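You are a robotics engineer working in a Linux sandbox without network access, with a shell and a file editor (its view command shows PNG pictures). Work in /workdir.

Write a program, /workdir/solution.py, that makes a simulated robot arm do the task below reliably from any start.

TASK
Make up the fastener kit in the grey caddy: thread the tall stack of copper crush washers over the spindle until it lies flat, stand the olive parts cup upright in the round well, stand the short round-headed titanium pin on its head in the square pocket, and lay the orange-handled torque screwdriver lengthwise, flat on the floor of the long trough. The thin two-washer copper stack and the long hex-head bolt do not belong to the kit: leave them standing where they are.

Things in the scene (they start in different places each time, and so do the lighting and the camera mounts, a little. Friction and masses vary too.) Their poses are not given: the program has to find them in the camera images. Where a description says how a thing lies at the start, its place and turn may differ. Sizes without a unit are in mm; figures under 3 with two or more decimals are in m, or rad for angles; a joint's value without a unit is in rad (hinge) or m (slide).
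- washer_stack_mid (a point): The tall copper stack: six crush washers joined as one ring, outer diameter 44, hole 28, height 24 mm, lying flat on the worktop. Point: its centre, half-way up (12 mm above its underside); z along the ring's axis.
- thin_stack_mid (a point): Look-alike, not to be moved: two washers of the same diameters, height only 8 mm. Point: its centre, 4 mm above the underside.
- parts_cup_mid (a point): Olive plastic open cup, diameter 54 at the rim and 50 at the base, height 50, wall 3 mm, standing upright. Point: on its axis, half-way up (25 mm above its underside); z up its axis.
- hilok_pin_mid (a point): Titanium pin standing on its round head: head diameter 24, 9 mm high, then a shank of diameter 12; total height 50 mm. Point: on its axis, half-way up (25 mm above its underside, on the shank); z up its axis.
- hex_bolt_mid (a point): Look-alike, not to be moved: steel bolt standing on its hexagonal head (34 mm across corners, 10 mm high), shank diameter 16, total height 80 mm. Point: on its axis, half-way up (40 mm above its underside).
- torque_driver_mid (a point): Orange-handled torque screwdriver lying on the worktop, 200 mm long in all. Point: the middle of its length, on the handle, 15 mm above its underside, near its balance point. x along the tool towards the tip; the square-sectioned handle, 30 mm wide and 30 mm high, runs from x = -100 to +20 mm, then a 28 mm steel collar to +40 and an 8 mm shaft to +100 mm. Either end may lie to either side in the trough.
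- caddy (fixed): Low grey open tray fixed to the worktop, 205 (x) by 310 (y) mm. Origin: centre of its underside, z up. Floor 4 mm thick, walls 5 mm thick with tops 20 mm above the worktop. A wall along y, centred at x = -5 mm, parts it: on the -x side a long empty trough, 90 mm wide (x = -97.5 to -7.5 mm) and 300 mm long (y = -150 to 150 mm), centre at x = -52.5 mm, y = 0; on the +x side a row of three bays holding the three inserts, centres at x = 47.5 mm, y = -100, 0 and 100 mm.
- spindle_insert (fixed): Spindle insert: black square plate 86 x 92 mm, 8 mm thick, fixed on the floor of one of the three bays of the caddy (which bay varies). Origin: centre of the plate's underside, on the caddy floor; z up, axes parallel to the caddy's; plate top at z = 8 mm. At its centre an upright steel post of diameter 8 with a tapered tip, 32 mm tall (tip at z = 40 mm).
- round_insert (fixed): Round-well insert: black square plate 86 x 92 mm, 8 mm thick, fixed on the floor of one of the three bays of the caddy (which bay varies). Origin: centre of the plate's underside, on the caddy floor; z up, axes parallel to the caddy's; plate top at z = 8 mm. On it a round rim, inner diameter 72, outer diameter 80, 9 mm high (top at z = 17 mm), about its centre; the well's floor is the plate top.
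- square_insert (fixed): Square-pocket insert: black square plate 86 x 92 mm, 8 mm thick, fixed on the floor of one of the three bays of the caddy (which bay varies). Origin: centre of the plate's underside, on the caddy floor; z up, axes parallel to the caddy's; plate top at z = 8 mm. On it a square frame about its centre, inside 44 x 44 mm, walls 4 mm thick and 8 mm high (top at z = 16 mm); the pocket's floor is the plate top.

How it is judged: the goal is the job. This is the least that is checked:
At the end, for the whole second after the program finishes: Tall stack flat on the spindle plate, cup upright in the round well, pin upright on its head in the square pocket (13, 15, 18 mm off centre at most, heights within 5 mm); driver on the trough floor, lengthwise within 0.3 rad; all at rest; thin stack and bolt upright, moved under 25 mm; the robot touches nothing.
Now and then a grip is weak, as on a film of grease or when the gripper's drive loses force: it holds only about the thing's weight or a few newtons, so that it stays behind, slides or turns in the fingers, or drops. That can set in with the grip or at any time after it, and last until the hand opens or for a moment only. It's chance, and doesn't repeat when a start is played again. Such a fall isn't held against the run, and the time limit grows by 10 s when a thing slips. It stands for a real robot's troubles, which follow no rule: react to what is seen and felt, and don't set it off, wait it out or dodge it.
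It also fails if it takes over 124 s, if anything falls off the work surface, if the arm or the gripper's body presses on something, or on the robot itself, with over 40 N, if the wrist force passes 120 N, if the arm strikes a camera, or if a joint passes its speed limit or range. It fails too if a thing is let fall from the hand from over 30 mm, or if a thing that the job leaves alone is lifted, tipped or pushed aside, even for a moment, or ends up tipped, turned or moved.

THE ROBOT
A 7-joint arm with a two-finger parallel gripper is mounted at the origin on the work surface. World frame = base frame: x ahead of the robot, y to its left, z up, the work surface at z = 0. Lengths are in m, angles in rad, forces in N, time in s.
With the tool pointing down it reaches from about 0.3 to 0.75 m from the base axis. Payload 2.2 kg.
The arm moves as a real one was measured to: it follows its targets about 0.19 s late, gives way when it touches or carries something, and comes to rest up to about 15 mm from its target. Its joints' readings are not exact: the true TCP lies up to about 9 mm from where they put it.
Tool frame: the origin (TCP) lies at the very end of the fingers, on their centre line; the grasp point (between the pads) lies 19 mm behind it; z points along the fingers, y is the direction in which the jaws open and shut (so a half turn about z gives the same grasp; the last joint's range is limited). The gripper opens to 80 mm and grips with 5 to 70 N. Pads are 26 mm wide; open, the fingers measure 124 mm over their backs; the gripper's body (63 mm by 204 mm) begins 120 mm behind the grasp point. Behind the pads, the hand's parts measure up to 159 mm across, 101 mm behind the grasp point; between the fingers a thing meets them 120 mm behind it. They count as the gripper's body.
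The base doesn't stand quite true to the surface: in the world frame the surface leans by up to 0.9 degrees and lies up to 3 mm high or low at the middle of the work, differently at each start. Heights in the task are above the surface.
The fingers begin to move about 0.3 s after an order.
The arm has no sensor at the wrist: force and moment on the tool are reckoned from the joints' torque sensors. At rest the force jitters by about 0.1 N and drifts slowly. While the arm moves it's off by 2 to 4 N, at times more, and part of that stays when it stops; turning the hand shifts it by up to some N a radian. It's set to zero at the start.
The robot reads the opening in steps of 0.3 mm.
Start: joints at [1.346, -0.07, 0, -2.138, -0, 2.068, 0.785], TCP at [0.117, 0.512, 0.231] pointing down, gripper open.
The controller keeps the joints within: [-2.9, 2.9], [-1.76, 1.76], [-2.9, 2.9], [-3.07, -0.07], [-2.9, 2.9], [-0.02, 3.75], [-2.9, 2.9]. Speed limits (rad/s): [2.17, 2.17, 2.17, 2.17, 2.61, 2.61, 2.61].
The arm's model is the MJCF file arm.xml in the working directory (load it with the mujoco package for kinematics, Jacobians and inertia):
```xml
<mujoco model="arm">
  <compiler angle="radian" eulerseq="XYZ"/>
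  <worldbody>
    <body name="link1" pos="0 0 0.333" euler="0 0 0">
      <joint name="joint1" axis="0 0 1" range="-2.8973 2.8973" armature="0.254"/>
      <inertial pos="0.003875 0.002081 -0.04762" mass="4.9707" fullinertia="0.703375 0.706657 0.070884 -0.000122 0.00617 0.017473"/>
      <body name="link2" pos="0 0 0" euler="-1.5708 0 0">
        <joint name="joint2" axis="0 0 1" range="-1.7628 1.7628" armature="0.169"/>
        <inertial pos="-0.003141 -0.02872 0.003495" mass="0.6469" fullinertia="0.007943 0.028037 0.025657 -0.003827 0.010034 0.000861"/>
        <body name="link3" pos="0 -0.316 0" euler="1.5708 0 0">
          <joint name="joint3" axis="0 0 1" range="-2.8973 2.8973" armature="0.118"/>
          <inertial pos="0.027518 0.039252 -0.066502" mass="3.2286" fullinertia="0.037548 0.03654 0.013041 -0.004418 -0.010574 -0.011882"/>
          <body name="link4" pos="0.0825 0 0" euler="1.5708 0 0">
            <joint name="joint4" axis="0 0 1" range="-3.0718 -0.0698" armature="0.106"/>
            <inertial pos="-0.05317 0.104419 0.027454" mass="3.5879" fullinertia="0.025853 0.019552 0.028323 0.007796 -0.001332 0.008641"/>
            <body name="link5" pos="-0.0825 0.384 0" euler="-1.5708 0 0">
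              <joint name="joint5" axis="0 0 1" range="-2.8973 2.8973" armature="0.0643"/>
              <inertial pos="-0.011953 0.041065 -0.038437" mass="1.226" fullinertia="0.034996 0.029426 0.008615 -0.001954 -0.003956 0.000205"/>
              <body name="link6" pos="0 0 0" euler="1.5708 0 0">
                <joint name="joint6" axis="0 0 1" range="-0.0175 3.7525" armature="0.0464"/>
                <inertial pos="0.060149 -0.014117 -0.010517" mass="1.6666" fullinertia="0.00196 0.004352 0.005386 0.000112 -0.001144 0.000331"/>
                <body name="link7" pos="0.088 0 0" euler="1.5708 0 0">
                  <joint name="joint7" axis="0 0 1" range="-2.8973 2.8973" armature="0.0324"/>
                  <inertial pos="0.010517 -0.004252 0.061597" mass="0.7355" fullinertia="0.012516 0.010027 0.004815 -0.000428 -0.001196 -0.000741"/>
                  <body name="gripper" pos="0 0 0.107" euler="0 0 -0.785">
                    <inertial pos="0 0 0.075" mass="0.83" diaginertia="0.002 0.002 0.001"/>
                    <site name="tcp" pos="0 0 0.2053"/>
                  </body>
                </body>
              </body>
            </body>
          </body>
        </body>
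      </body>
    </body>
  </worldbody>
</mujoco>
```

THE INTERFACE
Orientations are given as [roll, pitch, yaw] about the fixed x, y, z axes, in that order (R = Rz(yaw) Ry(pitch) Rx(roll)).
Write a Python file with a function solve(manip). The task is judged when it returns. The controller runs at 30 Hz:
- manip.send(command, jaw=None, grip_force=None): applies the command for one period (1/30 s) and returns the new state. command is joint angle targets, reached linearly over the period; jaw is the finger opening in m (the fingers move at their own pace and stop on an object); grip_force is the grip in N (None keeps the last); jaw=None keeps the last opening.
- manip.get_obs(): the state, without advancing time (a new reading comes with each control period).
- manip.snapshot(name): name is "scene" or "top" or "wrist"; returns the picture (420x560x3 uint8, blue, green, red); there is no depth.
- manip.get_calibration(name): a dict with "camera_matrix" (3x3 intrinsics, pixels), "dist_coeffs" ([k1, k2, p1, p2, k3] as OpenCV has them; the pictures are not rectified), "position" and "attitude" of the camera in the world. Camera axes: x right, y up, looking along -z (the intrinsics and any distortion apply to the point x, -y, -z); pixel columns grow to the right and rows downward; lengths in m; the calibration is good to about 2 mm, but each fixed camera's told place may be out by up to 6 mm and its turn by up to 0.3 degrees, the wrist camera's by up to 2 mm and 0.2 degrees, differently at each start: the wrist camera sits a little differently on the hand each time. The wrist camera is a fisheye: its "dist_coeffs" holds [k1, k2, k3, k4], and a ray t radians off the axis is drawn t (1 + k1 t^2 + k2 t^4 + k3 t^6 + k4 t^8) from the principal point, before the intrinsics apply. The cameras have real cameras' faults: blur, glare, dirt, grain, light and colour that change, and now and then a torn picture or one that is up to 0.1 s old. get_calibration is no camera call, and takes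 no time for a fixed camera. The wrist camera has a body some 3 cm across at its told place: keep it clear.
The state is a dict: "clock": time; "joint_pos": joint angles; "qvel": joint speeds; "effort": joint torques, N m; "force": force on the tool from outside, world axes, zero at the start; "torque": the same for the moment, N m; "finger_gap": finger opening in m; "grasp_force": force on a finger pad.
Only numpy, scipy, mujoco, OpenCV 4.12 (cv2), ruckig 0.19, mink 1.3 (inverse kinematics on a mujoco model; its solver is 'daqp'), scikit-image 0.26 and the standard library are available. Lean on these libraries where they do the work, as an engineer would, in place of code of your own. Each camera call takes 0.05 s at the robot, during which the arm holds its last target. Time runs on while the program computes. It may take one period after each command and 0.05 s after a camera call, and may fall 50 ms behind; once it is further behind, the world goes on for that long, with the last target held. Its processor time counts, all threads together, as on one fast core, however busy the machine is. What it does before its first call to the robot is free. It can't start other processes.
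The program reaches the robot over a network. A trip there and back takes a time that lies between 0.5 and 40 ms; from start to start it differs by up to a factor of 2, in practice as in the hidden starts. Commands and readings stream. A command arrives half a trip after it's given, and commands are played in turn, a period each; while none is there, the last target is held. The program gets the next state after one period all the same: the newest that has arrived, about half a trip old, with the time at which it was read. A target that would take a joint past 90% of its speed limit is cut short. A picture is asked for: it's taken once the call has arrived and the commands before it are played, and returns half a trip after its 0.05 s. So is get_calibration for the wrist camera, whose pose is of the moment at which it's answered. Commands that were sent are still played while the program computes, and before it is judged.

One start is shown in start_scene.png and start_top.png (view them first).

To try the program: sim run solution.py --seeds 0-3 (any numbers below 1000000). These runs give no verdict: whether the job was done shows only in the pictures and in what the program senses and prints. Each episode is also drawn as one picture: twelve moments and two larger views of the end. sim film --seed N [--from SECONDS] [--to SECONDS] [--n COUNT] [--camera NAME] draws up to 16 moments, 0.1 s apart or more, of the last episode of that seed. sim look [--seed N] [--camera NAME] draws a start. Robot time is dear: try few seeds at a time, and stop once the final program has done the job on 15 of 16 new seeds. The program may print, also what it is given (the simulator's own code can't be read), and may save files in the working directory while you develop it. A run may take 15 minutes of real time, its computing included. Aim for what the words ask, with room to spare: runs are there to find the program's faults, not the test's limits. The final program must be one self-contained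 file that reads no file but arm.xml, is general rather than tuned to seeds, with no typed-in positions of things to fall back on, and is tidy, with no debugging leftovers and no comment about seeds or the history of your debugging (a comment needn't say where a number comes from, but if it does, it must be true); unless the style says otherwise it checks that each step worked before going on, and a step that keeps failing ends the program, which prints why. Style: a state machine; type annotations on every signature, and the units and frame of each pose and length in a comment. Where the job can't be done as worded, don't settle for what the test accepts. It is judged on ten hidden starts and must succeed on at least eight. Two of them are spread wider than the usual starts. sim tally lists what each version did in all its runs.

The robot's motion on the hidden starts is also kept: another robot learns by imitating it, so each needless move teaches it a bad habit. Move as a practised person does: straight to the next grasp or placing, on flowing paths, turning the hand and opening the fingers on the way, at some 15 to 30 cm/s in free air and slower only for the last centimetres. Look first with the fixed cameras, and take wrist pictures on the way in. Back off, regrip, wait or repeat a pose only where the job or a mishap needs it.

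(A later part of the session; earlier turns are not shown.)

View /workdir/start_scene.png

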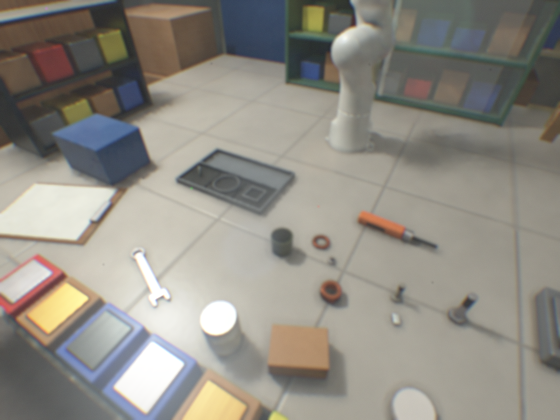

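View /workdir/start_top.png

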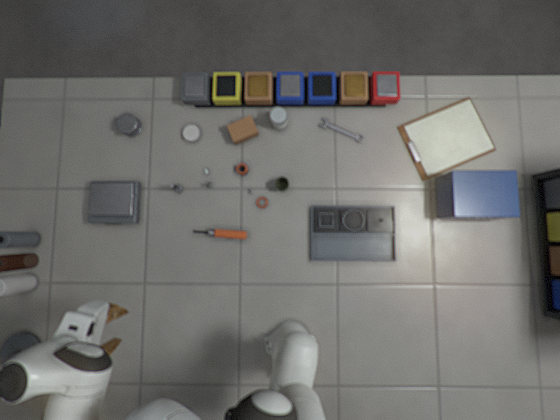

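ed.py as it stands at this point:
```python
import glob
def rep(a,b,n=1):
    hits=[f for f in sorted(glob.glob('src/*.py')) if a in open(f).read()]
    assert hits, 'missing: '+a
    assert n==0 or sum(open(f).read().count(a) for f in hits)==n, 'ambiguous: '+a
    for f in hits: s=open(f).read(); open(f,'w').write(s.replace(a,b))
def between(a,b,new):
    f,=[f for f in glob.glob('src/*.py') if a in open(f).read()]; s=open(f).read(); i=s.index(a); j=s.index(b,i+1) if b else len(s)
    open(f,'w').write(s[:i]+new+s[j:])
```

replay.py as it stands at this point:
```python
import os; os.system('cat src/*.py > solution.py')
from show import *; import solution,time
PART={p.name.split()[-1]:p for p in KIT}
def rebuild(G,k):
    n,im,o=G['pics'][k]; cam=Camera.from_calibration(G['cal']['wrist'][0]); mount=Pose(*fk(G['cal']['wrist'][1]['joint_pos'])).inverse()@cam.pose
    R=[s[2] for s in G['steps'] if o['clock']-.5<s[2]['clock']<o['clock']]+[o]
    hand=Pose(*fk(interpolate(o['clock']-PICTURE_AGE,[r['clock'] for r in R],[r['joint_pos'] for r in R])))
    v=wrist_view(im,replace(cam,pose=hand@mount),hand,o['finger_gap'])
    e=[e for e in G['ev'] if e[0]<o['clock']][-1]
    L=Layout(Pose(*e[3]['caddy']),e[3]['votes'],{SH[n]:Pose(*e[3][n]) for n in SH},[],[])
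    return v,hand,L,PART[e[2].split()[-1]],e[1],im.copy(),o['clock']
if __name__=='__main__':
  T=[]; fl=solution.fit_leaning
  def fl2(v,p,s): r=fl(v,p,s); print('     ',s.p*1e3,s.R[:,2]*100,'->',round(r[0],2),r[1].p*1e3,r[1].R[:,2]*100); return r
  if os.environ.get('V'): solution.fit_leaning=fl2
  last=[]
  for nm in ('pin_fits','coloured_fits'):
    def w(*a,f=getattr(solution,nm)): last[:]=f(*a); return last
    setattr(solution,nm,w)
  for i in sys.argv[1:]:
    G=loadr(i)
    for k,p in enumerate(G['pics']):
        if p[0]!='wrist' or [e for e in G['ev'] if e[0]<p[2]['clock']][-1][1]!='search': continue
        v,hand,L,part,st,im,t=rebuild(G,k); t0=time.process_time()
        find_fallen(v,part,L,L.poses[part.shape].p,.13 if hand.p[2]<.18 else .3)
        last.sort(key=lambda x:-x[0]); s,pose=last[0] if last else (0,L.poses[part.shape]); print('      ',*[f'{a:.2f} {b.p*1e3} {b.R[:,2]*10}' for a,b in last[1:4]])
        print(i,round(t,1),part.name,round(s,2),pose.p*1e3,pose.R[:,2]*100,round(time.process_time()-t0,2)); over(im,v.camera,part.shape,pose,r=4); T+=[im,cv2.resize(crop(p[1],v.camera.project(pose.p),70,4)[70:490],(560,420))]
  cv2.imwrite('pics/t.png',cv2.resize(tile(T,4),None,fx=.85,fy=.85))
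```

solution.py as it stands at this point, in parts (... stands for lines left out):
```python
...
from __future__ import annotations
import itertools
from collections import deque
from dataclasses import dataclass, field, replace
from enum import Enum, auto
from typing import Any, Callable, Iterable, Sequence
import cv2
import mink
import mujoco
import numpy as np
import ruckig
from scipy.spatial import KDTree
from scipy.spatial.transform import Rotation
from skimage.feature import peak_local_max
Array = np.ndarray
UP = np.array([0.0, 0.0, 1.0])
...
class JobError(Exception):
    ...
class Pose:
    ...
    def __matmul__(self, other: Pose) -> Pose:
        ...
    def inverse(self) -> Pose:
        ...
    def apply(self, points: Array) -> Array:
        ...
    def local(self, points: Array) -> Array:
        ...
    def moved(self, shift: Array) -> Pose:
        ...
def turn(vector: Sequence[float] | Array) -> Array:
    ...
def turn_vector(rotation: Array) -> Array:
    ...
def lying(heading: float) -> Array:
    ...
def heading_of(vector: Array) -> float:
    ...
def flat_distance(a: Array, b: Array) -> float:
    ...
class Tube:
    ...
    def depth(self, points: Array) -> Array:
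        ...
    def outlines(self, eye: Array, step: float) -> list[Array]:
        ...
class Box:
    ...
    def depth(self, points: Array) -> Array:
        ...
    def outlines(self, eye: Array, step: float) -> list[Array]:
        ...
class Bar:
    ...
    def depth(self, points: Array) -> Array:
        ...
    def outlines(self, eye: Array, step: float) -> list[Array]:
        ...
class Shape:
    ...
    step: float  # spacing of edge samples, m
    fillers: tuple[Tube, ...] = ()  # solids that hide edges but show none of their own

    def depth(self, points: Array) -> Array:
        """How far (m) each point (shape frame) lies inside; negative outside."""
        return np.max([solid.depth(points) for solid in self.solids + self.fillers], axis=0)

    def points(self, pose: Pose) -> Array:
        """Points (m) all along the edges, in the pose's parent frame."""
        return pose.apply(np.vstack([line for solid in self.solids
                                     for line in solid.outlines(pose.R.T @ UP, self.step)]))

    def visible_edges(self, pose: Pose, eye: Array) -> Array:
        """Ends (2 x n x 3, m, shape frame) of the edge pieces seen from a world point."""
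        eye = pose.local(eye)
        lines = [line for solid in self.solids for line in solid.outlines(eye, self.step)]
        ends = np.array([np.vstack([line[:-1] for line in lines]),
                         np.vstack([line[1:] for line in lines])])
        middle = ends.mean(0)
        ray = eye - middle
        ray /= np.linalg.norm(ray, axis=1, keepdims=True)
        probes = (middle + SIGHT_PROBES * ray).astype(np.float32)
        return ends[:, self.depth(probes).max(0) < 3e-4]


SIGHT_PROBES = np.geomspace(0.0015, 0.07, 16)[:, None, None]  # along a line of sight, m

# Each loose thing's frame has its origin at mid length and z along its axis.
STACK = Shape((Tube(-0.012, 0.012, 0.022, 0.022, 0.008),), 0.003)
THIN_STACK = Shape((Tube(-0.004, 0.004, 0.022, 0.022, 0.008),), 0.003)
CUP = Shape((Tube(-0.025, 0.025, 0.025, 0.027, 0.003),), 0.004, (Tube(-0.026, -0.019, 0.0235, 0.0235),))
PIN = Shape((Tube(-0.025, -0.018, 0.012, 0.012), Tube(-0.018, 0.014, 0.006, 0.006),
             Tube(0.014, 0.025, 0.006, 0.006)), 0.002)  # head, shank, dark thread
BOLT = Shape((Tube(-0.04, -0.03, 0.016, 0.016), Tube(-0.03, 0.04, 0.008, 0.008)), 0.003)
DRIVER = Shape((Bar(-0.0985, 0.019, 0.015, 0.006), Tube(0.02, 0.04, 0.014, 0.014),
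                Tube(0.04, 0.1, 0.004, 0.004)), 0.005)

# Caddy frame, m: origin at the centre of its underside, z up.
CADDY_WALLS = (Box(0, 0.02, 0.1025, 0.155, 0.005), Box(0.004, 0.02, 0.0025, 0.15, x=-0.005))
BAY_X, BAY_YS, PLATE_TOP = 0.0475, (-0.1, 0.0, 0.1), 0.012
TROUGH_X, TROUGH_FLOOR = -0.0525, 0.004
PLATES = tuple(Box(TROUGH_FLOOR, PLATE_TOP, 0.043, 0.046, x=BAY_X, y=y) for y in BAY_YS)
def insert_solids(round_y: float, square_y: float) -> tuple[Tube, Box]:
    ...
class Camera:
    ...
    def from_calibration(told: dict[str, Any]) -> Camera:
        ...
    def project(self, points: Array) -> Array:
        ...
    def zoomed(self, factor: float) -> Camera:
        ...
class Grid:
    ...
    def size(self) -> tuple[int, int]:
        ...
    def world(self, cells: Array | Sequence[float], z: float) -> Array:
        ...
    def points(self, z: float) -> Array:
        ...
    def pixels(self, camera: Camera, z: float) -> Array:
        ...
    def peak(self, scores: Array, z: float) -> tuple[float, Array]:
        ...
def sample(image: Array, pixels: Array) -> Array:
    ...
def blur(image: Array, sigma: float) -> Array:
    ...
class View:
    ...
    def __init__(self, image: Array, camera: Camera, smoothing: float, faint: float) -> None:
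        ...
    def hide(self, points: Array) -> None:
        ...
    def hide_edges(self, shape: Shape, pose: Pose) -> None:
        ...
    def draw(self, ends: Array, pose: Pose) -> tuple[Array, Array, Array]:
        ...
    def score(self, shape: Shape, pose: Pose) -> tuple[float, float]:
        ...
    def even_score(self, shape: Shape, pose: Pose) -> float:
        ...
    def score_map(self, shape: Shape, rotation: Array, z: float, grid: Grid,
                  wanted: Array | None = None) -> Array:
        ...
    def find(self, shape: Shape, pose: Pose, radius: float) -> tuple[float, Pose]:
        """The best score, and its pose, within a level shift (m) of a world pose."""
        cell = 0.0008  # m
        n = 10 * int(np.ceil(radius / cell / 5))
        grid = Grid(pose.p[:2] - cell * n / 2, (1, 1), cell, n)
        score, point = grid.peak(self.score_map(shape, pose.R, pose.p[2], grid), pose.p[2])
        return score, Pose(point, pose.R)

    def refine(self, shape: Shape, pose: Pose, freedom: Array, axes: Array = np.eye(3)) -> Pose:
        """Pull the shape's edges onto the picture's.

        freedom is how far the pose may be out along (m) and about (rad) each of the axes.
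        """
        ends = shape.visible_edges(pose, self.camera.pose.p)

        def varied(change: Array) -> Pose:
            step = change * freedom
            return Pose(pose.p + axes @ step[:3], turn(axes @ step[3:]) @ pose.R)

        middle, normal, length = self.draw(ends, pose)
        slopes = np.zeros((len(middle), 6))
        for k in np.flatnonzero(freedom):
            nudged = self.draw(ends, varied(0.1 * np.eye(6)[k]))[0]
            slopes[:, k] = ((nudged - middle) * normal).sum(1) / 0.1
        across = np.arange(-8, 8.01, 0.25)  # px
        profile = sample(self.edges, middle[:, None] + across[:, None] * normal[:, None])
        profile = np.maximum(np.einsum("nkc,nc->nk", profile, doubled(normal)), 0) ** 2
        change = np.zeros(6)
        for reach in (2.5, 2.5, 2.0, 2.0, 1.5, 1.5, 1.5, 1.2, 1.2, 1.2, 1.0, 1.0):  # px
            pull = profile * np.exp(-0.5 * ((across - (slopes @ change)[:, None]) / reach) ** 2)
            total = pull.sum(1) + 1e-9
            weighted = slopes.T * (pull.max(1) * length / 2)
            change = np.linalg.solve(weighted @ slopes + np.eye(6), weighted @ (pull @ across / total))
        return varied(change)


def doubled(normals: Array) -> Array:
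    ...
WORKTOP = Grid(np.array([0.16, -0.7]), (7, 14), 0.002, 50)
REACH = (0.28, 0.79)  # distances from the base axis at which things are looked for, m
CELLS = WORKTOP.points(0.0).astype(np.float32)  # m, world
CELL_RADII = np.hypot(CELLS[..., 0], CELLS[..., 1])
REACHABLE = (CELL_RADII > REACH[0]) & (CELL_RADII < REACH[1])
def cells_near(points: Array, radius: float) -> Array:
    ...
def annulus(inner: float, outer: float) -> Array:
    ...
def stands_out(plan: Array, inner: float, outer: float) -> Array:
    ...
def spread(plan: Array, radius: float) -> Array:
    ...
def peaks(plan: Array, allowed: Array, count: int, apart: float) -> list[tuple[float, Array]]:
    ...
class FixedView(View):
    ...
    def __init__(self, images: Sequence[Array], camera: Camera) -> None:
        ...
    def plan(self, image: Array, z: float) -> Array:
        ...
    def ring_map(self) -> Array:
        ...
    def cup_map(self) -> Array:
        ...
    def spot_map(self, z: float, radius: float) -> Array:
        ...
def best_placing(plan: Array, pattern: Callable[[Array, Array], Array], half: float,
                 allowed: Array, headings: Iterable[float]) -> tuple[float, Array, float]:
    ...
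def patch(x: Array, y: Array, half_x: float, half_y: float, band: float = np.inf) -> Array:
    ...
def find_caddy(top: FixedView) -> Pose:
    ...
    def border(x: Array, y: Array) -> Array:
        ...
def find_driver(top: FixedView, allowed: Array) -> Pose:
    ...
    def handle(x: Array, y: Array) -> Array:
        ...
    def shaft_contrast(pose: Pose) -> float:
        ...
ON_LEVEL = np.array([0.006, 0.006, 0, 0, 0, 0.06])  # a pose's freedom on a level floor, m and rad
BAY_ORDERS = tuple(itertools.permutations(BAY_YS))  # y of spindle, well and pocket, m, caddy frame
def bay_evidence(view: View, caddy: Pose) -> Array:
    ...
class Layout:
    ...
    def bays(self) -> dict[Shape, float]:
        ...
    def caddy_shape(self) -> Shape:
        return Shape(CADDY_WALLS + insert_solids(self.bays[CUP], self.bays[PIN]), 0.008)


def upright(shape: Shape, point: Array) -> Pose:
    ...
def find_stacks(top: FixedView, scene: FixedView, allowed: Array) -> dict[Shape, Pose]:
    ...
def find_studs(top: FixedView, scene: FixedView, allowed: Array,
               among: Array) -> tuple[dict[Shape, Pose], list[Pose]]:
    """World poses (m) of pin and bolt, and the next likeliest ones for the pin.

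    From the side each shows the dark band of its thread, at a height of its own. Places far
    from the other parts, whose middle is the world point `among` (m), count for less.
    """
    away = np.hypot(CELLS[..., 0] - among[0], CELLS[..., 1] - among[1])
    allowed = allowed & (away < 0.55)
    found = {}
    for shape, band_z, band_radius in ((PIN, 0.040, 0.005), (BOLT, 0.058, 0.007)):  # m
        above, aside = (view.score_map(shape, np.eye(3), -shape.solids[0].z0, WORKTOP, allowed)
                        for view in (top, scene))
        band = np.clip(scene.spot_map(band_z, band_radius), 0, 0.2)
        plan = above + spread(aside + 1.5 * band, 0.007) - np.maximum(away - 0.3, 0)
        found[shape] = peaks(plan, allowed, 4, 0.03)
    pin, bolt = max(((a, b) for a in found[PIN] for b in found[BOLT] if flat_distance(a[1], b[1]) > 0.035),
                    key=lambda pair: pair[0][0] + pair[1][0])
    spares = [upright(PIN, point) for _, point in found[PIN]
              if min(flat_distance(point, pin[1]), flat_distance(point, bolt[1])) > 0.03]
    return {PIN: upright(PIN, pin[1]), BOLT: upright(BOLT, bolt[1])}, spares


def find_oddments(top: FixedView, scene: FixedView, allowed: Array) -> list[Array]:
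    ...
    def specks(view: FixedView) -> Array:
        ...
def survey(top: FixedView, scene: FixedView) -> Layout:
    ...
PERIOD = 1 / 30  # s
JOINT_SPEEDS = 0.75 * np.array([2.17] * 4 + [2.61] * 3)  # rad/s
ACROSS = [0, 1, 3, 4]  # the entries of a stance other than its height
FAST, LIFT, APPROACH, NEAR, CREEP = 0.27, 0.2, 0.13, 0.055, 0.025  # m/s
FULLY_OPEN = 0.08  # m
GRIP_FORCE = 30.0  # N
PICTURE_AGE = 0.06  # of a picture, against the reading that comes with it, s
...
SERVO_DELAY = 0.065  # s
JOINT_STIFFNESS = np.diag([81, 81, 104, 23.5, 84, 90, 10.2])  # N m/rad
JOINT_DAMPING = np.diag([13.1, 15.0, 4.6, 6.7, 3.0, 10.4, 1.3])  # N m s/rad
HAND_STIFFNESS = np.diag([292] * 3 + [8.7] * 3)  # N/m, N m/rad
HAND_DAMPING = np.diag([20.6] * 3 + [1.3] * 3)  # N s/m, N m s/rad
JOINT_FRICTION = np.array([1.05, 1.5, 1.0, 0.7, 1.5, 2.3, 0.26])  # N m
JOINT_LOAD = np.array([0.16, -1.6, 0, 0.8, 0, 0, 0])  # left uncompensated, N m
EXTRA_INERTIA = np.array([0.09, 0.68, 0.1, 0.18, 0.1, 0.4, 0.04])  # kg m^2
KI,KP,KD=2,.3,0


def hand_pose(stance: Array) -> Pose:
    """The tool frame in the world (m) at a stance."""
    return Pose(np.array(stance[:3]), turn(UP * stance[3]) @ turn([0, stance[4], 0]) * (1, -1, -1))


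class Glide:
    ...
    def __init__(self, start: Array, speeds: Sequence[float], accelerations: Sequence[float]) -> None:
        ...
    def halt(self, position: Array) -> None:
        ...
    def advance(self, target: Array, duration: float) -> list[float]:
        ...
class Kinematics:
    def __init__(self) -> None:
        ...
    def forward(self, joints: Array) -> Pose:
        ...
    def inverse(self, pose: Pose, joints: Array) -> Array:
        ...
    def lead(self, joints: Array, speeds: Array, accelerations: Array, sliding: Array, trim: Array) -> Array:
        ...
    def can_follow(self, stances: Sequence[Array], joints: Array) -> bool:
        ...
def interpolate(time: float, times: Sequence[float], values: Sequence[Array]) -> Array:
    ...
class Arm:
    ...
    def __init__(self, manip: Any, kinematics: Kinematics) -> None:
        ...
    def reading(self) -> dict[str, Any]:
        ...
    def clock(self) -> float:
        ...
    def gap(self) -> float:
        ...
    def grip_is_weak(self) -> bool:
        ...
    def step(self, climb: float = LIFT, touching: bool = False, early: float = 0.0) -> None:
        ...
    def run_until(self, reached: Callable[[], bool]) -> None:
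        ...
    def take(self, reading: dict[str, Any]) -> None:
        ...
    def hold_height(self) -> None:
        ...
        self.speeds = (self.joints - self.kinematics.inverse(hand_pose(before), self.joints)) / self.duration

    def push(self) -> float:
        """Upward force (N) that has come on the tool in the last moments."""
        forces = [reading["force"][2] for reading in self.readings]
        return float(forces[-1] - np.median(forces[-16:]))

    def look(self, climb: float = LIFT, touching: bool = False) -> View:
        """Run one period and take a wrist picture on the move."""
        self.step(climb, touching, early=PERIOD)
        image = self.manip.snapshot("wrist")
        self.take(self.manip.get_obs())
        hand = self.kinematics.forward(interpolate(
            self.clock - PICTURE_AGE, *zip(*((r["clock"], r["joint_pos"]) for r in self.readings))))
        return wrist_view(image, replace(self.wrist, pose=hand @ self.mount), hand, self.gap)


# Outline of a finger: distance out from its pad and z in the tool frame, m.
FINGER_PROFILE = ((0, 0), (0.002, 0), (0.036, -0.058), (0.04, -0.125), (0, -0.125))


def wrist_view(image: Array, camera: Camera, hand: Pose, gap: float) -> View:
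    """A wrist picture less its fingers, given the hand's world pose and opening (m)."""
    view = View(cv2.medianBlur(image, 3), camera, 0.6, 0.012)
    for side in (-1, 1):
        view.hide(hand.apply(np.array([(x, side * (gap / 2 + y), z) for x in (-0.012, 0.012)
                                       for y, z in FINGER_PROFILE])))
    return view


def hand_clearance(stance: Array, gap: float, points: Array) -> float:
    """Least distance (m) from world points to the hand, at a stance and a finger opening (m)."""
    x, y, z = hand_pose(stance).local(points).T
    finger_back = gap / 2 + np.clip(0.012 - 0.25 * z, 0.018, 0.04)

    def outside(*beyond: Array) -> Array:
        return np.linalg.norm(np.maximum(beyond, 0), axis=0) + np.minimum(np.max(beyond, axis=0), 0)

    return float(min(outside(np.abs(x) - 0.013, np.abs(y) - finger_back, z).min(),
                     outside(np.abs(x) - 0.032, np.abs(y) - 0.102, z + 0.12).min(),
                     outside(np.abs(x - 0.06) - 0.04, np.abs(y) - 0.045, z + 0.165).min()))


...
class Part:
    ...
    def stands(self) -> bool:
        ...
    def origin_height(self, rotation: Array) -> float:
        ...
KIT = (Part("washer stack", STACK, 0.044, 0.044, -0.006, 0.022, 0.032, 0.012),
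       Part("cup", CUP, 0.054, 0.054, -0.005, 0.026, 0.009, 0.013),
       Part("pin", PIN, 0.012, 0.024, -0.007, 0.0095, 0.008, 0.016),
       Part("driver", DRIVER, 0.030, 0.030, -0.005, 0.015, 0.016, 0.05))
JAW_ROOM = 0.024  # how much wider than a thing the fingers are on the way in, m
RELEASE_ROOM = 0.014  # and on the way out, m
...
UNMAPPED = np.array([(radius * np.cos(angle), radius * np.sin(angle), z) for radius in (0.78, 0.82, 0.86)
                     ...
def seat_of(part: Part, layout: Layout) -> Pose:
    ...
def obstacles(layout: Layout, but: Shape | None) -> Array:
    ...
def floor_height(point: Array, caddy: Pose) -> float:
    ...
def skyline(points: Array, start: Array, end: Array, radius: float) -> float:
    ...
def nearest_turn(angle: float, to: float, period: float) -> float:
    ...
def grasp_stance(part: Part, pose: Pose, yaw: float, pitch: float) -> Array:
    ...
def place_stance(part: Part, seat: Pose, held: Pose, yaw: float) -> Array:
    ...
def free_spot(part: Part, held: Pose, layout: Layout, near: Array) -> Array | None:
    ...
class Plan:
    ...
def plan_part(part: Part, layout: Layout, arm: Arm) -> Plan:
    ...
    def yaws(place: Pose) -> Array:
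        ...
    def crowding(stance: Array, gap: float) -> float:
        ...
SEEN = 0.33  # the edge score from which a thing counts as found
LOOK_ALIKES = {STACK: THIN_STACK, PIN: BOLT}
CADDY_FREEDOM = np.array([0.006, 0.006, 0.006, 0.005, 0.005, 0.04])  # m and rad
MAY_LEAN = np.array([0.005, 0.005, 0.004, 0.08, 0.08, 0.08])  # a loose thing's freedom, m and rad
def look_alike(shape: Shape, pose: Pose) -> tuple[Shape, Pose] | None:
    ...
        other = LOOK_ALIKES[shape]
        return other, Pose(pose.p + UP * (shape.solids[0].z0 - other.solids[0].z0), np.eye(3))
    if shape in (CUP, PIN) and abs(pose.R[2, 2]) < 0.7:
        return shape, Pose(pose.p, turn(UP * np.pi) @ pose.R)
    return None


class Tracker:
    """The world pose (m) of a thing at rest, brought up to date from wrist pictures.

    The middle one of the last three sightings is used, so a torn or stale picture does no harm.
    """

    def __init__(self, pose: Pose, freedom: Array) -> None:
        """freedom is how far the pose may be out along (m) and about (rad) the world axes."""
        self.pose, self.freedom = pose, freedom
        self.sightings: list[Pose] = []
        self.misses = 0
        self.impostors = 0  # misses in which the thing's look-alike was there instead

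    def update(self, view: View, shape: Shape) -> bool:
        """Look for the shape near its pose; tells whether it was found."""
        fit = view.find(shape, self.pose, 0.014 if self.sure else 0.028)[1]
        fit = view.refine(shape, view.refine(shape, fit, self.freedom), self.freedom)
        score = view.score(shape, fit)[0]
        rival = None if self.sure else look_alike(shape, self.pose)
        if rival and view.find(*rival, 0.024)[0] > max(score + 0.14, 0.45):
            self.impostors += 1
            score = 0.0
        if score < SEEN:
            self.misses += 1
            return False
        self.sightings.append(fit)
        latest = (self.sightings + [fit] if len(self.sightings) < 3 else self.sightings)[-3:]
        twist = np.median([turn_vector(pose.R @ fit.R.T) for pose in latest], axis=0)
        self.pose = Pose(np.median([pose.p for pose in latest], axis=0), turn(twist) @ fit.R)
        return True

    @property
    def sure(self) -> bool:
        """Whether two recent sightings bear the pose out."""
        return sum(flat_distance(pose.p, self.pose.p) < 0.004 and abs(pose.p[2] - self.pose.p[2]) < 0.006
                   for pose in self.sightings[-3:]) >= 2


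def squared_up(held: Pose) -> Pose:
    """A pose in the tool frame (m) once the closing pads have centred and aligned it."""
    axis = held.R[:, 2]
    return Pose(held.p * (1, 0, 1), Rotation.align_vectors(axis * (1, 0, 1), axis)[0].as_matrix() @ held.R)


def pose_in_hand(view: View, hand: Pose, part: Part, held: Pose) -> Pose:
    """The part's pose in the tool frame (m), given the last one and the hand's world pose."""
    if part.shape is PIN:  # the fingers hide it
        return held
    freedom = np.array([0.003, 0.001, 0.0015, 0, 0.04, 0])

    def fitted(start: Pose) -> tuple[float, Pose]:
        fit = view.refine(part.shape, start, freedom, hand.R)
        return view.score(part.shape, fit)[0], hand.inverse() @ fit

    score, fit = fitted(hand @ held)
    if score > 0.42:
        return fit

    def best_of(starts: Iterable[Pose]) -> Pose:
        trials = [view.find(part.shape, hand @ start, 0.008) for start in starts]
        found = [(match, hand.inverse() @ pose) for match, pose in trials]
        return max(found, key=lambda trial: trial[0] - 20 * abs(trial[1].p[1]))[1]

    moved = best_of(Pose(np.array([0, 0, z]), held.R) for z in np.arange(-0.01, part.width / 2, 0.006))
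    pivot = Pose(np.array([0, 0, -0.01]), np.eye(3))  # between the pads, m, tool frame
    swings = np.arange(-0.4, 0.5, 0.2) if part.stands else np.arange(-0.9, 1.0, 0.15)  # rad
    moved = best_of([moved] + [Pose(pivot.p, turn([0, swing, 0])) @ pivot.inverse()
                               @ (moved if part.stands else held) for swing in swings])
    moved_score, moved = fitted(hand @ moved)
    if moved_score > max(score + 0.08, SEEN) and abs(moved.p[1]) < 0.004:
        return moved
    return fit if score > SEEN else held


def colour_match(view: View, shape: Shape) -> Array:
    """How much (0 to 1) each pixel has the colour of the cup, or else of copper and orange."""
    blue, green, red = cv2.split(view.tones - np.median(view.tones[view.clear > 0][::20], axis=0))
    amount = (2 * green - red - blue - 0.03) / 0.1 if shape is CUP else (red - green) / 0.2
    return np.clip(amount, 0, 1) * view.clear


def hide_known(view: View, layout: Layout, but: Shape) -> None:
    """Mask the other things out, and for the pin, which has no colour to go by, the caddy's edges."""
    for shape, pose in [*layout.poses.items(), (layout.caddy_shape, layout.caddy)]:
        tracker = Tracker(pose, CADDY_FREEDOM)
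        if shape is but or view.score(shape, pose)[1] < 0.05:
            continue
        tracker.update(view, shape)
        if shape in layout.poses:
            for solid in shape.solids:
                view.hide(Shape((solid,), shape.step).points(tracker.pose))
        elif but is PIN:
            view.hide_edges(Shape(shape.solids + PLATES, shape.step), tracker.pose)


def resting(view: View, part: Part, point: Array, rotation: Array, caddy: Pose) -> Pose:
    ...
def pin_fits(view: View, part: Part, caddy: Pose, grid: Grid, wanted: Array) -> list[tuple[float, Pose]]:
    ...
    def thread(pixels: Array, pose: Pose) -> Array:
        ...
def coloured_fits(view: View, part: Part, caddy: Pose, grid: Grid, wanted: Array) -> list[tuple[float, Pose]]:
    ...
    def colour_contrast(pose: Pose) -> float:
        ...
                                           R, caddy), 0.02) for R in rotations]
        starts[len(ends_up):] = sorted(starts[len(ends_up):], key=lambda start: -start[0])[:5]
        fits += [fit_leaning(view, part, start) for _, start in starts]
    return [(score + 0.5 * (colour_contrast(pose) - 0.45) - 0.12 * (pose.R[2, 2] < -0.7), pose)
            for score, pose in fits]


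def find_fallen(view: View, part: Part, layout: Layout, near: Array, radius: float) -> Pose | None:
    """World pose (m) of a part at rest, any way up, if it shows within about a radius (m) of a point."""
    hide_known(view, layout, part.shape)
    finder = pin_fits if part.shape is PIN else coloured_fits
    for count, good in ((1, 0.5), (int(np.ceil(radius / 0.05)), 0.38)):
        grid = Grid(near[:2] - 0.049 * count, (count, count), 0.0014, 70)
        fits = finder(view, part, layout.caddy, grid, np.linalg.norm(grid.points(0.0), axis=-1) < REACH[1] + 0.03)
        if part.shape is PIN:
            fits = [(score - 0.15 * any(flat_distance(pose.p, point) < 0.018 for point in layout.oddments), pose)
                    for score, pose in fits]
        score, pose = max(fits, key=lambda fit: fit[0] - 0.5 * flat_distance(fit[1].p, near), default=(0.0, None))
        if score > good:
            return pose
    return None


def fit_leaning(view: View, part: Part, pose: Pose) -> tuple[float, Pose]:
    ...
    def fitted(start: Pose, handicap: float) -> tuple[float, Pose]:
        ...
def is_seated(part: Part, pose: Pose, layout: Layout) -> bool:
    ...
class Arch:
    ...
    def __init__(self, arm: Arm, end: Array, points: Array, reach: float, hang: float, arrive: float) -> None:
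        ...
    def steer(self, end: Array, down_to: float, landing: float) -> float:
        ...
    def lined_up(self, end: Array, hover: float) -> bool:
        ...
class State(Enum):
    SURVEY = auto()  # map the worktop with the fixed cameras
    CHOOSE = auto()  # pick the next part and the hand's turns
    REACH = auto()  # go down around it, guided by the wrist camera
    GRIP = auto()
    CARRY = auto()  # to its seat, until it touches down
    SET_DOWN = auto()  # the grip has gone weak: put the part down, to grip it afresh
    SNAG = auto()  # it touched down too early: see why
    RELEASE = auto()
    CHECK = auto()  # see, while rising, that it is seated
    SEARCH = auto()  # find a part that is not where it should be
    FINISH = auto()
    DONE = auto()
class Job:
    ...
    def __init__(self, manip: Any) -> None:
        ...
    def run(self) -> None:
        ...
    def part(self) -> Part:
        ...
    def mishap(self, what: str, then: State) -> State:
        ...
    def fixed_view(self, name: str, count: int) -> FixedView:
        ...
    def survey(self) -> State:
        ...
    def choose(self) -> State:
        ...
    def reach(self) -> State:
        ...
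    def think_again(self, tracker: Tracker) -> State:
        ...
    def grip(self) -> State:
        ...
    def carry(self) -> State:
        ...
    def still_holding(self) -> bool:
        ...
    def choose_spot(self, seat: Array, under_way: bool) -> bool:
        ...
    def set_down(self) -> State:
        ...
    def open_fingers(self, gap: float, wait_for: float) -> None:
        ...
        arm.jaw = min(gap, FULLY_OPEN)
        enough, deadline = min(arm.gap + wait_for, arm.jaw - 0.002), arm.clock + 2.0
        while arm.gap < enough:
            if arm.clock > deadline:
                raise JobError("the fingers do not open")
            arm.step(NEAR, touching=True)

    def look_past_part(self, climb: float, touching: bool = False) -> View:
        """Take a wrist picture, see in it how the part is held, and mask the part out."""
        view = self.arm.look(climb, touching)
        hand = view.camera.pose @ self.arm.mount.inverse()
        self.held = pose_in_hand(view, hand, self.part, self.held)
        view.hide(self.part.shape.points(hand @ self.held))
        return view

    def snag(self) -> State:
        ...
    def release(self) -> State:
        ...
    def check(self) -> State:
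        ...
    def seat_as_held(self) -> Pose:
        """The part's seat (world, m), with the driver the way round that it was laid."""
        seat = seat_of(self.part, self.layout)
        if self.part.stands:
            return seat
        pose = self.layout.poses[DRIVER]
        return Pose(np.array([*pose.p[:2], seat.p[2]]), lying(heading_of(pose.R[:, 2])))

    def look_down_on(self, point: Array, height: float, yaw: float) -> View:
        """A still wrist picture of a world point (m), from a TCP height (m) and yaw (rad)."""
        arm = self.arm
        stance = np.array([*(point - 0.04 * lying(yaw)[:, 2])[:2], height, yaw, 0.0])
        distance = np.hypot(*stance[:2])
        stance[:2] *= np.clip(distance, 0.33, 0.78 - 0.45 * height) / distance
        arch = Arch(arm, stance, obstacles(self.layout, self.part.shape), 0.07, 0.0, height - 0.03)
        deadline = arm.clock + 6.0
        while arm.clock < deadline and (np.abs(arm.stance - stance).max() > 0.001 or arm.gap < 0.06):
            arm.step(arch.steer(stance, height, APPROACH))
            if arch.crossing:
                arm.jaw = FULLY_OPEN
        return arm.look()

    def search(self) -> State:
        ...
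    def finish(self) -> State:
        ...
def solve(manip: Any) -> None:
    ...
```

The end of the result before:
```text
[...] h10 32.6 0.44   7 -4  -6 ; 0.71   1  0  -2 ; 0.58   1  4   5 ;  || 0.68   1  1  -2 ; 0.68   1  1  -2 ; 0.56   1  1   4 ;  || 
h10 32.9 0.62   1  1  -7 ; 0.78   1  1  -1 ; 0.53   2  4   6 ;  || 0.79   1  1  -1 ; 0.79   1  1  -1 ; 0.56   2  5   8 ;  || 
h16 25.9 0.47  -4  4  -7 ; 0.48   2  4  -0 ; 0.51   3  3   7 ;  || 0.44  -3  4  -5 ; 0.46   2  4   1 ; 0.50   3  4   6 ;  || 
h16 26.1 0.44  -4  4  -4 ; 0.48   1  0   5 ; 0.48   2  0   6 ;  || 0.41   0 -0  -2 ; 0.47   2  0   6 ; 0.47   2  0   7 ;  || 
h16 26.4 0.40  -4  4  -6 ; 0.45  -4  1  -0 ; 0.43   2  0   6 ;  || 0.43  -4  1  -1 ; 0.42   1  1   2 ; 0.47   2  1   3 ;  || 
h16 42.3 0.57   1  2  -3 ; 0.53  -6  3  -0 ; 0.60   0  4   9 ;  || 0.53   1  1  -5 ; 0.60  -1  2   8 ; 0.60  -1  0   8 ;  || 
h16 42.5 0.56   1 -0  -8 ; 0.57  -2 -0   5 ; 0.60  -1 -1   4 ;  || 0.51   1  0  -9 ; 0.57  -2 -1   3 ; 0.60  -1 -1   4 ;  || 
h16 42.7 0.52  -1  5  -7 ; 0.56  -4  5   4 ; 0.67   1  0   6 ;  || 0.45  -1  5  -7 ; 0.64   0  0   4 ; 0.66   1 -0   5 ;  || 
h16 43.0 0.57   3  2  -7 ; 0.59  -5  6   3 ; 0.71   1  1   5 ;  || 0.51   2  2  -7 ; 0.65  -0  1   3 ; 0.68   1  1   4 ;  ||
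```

```bash
cd /workdir; python - <<'E'
from ed import *
rep("KI,KP,KD=2,.3,0\n",""); rep("KD *","0.06 *"); rep("KI *","2.5 *")
rep("    def refine(self",'''    def edge_profiles(self, middle: Array, normal: Array, across: Array) -> Array:
        """How well the picture's edges match each edge piece, at these offsets (px) across it."""
        edges = sample(self.edges, middle[:, None] + across[:, None] * normal[:, None])
        return np.maximum(np.einsum("nkc,nc->nk", edges, doubled(normal)), 0)

    def sweep(self, shape: Shape, pose: Pose) -> Pose:
        """The best of many small shifts, changes of distance and turns of a world pose (m).

        A thin wall has two edges close together, and refining alone can lock onto the wrong one.
        """
        ends = shape.visible_edges(pose, self.camera.pose.p)[:, ::2]
        ends = ends[:, sample(self.clear, self.draw(ends, pose)[0][None])[0] > 0]
        if ends.shape[1] < 10:
            return pose
        middle, normal, length = self.draw(ends, pose)
        centre = pose.apply(ends.mean((0, 1)))
        towards_eye = (self.camera.pose.p - centre) / np.linalg.norm(self.camera.pose.p - centre)

        def varied(steps: Array) -> Pose:
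            twist = turn(UP * 0.012 * steps[3])  # rad
            shift = 0.0015 * np.array([*steps[:2], 0]) + 0.0035 * steps[2] * towards_eye  # m
            return Pose(centre + shift + twist @ (pose.p - centre), twist @ pose.R)

        slopes = np.float32([((self.draw(ends, varied(step))[0] - middle) * normal).sum(1) for step in np.eye(4)])
        profiles = cv2.GaussianBlur(self.edge_profiles(middle, normal, np.arange(-30, 31)), (5, 1), 0.7)
        trials = np.mgrid[-5:6, -5:6, -3:4, -1:2].reshape(4, -1).T
        places = np.clip(np.float32(trials) @ slopes + 30.5, 0, 60).astype(int) + 61 * np.arange(len(length))
        return varied(trials[np.argmax(profiles.take(places) @ length)])

    def refine(self''')
between("        profile = sample(self.edges, middle[:, None]","        change = np.zeros(6)","        profile = self.edge_profiles(middle, normal, across) ** 2\n")
rep("Shape(CADDY_WALLS + insert_solids(self","Shape(CADDY_WALLS + PLATES + insert_solids(self"); rep("view.hide_edges(Shape(shape.solids + PLATES, shape.step), tracker.pose)","view.hide_edges(shape, tracker.pose)")
between("    def points(self, pose","SIGHT_PROBES = ",'''    @functools.cached_property
    def wireframe(self) -> Array:
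        """Points all along the edges (m, shape frame)."""
        return np.unique(np.vstack([line for solid in self.solids for eye in np.eye(3)[:2] + 0.01
                                    for line in solid.outlines(eye, self.step)]), axis=0)

    def points(self, pose: Pose) -> Array:
        """The wireframe (m) in the pose's parent frame."""
        return pose.apply(self.wireframe)

    def visible_edges(self, pose: Pose, eye: Array) -> Array:
        """Ends (2 x n x 3, m, shape frame) of the edge pieces seen from a world point."""
        return edges_seen_from(self, tuple(np.round(pose.local(eye), 2) + 1e-4))


@functools.lru_cache(maxsize=64)
def edges_seen_from(shape: Shape, eye: tuple[float, ...]) -> Array:
    """Shape.visible_edges, for an eye in the shape's frame (m)."""
    lines = [line for solid in shape.solids for line in solid.outlines(np.array(eye), shape.step)]
    ends = np.array([np.vstack([line[:-1] for line in lines]), np.vstack([line[1:] for line in lines])])
    middle = ends.mean(0)
    ray = eye - middle
    ray /= np.linalg.norm(ray, axis=1, keepdims=True)
    probes = (middle + SIGHT_PROBES * ray).astype(np.float32)
    return ends[:, shape.depth(probes).max(0) < 3e-4]


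''')
rep('''        ends = shape.visible_edges(pose, self.camera.pose.p)[:, ::2]
        ends = ends[:, sample(self.clear, self.draw(ends, pose)[0][None])[0] > 0]
''','''        ends = self.edges_in_view(shape, pose)[:, ::2]
''')
rep('''        ends = shape.visible_edges(pose, self.camera.pose.p)

        def varied(change''','''        ends = self.edges_in_view(shape, pose)
        if ends.shape[1] < 10:
            return pose

        def varied(change''')
rep("    def edge_profiles(self",'''    def edges_in_view(self, shape: Shape, pose: Pose) -> Array:
        """Those of Shape.visible_edges that lie in the clear part of the picture."""
        ends = shape.visible_edges(pose, self.camera.pose.p)
        return ends[:, sample(self.clear, self.camera.project(pose.apply(ends.mean(0)[None])))[0] > 0]

    def edge_profiles(self''')
between("class Tracker:","def squared_up",'''class Tracker:
    """The world pose (m) of a thing at rest, brought up to date from wrist pictures.

    Pictures taken at speed count for less, as their moment is unsure, and a sighting that
    disagrees with the rest, as from a torn or stale picture, is left out.
    """

    def __init__(self, pose: Pose, freedom: Array) -> None:
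        """freedom is how far the pose may be out along (m) and about (rad) the world axes."""
        self.pose, self.freedom = pose, freedom
        self.sightings: list[Pose] = []
        self.doubts: list[float] = []  # the level error to be expected of each sighting, m
        self.sure = False  # whether enough sightings agree
        self.misses = 0
        self.impostors = 0  # misses in which the thing's look-alike was there instead

    def update(self, view: WristView, shape: Shape) -> bool:
        """Look for the shape near its pose; tells whether it was found."""
        fit = view.find(shape, self.pose, 0.014 if self.sure else 0.028)[1]
        if shape is not PIN:  # too small to tell its distance by
            fit = view.sweep(shape, fit)
        fit = view.refine(shape, fit, self.freedom)
        score = view.score(shape, fit)[0]
        rival = None if self.sure else look_alike(shape, self.pose)
        if rival and view.find(*rival, 0.024)[0] > max(score + 0.14, 0.45):
            self.impostors += 1
            score = 0.0
        if score < SEEN:
            self.misses += 1
            return False
        self.sightings.append(fit)
        self.doubts = [1.2 * doubt for doubt in self.doubts] + [np.hypot(0.0012, 0.02 * view.speed)]
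        self.combine(self.sightings[-4:], np.array(self.doubts[-4:]))
        return True

    def combine(self, poses: list[Pose], doubts: Array) -> None:
        """Average the largest group of world poses that agree within their doubts (m)."""
        points = np.array([pose.p for pose in poses])
        apart = np.linalg.norm((points[:, None] - points) * (1, 1, 0.5), axis=-1)
        agree = apart < 2.5 * np.hypot(doubts[:, None], doubts)
        weights = agree[np.lexsort((doubts, -agree.sum(1)))[0]] / doubts ** 2
        self.sure = np.count_nonzero(weights) >= 2 and weights.sum() > 0.003 ** -2
        twists = [turn_vector(pose.R @ self.pose.R.T) for pose in poses]
        point = np.average(points, 0, np.stack([weights, weights, weights ** 0.3], 1))
        self.pose = Pose(point, turn(np.average(twists, 0, weights)) @ self.pose.R)


''')
between("def wrist_view","def hand_clearance",'''class WristView(View):
    """A wrist picture with the fingers masked out."""

    def __init__(self, image: Array, camera: Camera, hand: Pose, gap: float, speed: float) -> None:
        """The hand's world pose (m), finger opening (m) and level speed (m/s) are of that moment."""
        super().__init__(cv2.medianBlur(image, 3), camera, 0.6, 0.012)
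        self.hand, self.speed = hand, speed
        for side in (-1, 1):
            self.hide(hand.apply(np.array([(x, side * (gap / 2 + y), z) for x in (-0.012, 0.012)
                                           for y, z in FINGER_PROFILE])))


''')
between("        hand = self.kinematics.forward(interpolate(","# Outline of a finger",'''        clocks, joints = zip(*((reading["clock"], reading["joint_pos"]) for reading in self.readings))
        hand = self.kinematics.forward(interpolate(self.clock - PICTURE_AGE, clocks, joints))
        return WristView(image, replace(self.wrist, pose=hand @ self.mount), hand, self.gap,
                         flat_distance(hand.p, self.hand.p) / PICTURE_AGE)


''')
rep("touching: bool = False) -> View:","touching: bool = False) -> WristView:",2); rep("yaw: float) -> View:","yaw: float) -> WristView:")
rep("def hide_known(view: View","def hide_known(view: WristView"); rep("def find_fallen(view: View","def find_fallen(view: WristView")
rep('''def pose_in_hand(view: View, hand: Pose, part: Part, held: Pose) -> Pose:
    """The part's pose in the tool frame (m), given the last one and the hand's world pose."""
''','''def pose_in_hand(view: WristView, part: Part, held: Pose) -> Pose:
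    """The part's pose in the tool frame (m), given the last one: it may have slid or swung."""
    hand = view.hand
''')
rep('''        hand = view.camera.pose @ self.arm.mount.inverse()
        self.held = pose_in_hand(view, hand, self.part, self.held)
        view.hide(self.part.shape.points(hand @ self.held))''','''        self.held = pose_in_hand(view, self.part, self.held)
        view.hide(self.part.shape.points(view.hand @ self.held))''')
rep("finger_back = gap / 2 + np.clip(0.012 - 0.25 * z, 0.018, 0.04)","finger_back = gap / 2 + np.interp(-z, (0, 0.03, 0.12), (0.02, 0.028, 0.04))")
rep('''    for shape, band_z, band_radius in ((PIN, 0.040, 0.005), (BOLT, 0.058, 0.007)):  # m
        above, aside = (view.score_map(shape,''','''    for shape, outline, band_z, band_radius in ((PIN, DISTANT_PIN, 0.040, 0.005), (BOLT, BOLT, 0.058, 0.007)):  # m
        above, aside = (view.score_map(outline,''')
rep("BOLT = Shape(","DISTANT_PIN = Shape((Tube(-0.025, -0.016, 0.012, 0.012), Tube(-0.016, 0.025, 0.006, 0.006)), 0.002)\nBOLT = Shape(")
s=open('replay.py').read().replace("wrist_view(im,replace(cam,pose=hand@mount),hand,o['finger_gap'])","WristView(im,replace(cam,pose=hand@mount),hand,o['finger_gap'],flat_distance(hand.p,fk(o['joint_pos'])[0])/.06)"); open('replay.py','w').write(s)
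E
cat > t13.py <<'E'
from replay import *
rows=[];TT={}
for i in sys.argv[1:]:
  G=loadr(i); last=None
  for k,p in enumerate(G['pics']):
    if p[0]!='wrist': continue
    t0=time.process_time(); v,hand,L,part,st,im,t=rebuild(G,k); e=[e for e in G['ev'] if e[0]<t][-1][0]
    if st not in('carry','reach'): continue
    sh=L.caddy_shape if st=='carry' else part.shape
    if e!=last: T=Tracker(L.caddy,CADDY_FREEDOM) if st=='carry' else Tracker(L.poses[sh],np.array([.006,.006,.002 if sh is PIN else .005,0,0,.04])); p0=T.pose; last=e; rows.append(f"{st} {part.name[-3:]} {i:3} {t:4.1f} ")
    if st=='carry' and part.stands: v.hide(part.shape.points(hand@Pose(np.array([0,0,-.005]),np.diag([1.,-1,-1]))))
    ok=T.update(v,sh); TT.setdefault(st,[]).append(time.process_time()-t0)
    w=lambda q:seat_of(part,replace(L,caddy=q)).p if st=='carry' else q.p
    rows[-1]+=(f"{v.score(sh,T.sightings[-1])[0]*100:.0f}:"+'%3.0f%3.0f%3.0f'%tuple((w(T.sightings[-1])-w(p0))*1e3)+'? '[int(T.sure)] if ok else '     miss    ')+'|'
print(*sorted(rows),{k:np.mean(v) for k,v in TT.items()},sep='\n')
E
python t13.py h10 h11 h12 h14 h15 h16 5
```

```text
Traceback (most recent call last):
  File "/workdir/t13.py", line 1, in <module>
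    from replay import *
  File "/workdir/replay.py", line 2, in <module>
    from show import *; import solution,time
    ^^^^^^^^^^^^^^^^^^
  File "/workdir/show.py", line 1, in <module>
    from dev import *; from solution import *; import sys
                       ^^^^^^^^^^^^^^^^^^^^^^
  File "/workdir/solution.py", line 185, in <module>
    class Shape:
  File "/workdir/solution.py", line 194, in Shape
NameError: name 'functools' is not defined. Did you forget to import 'functools'?
```

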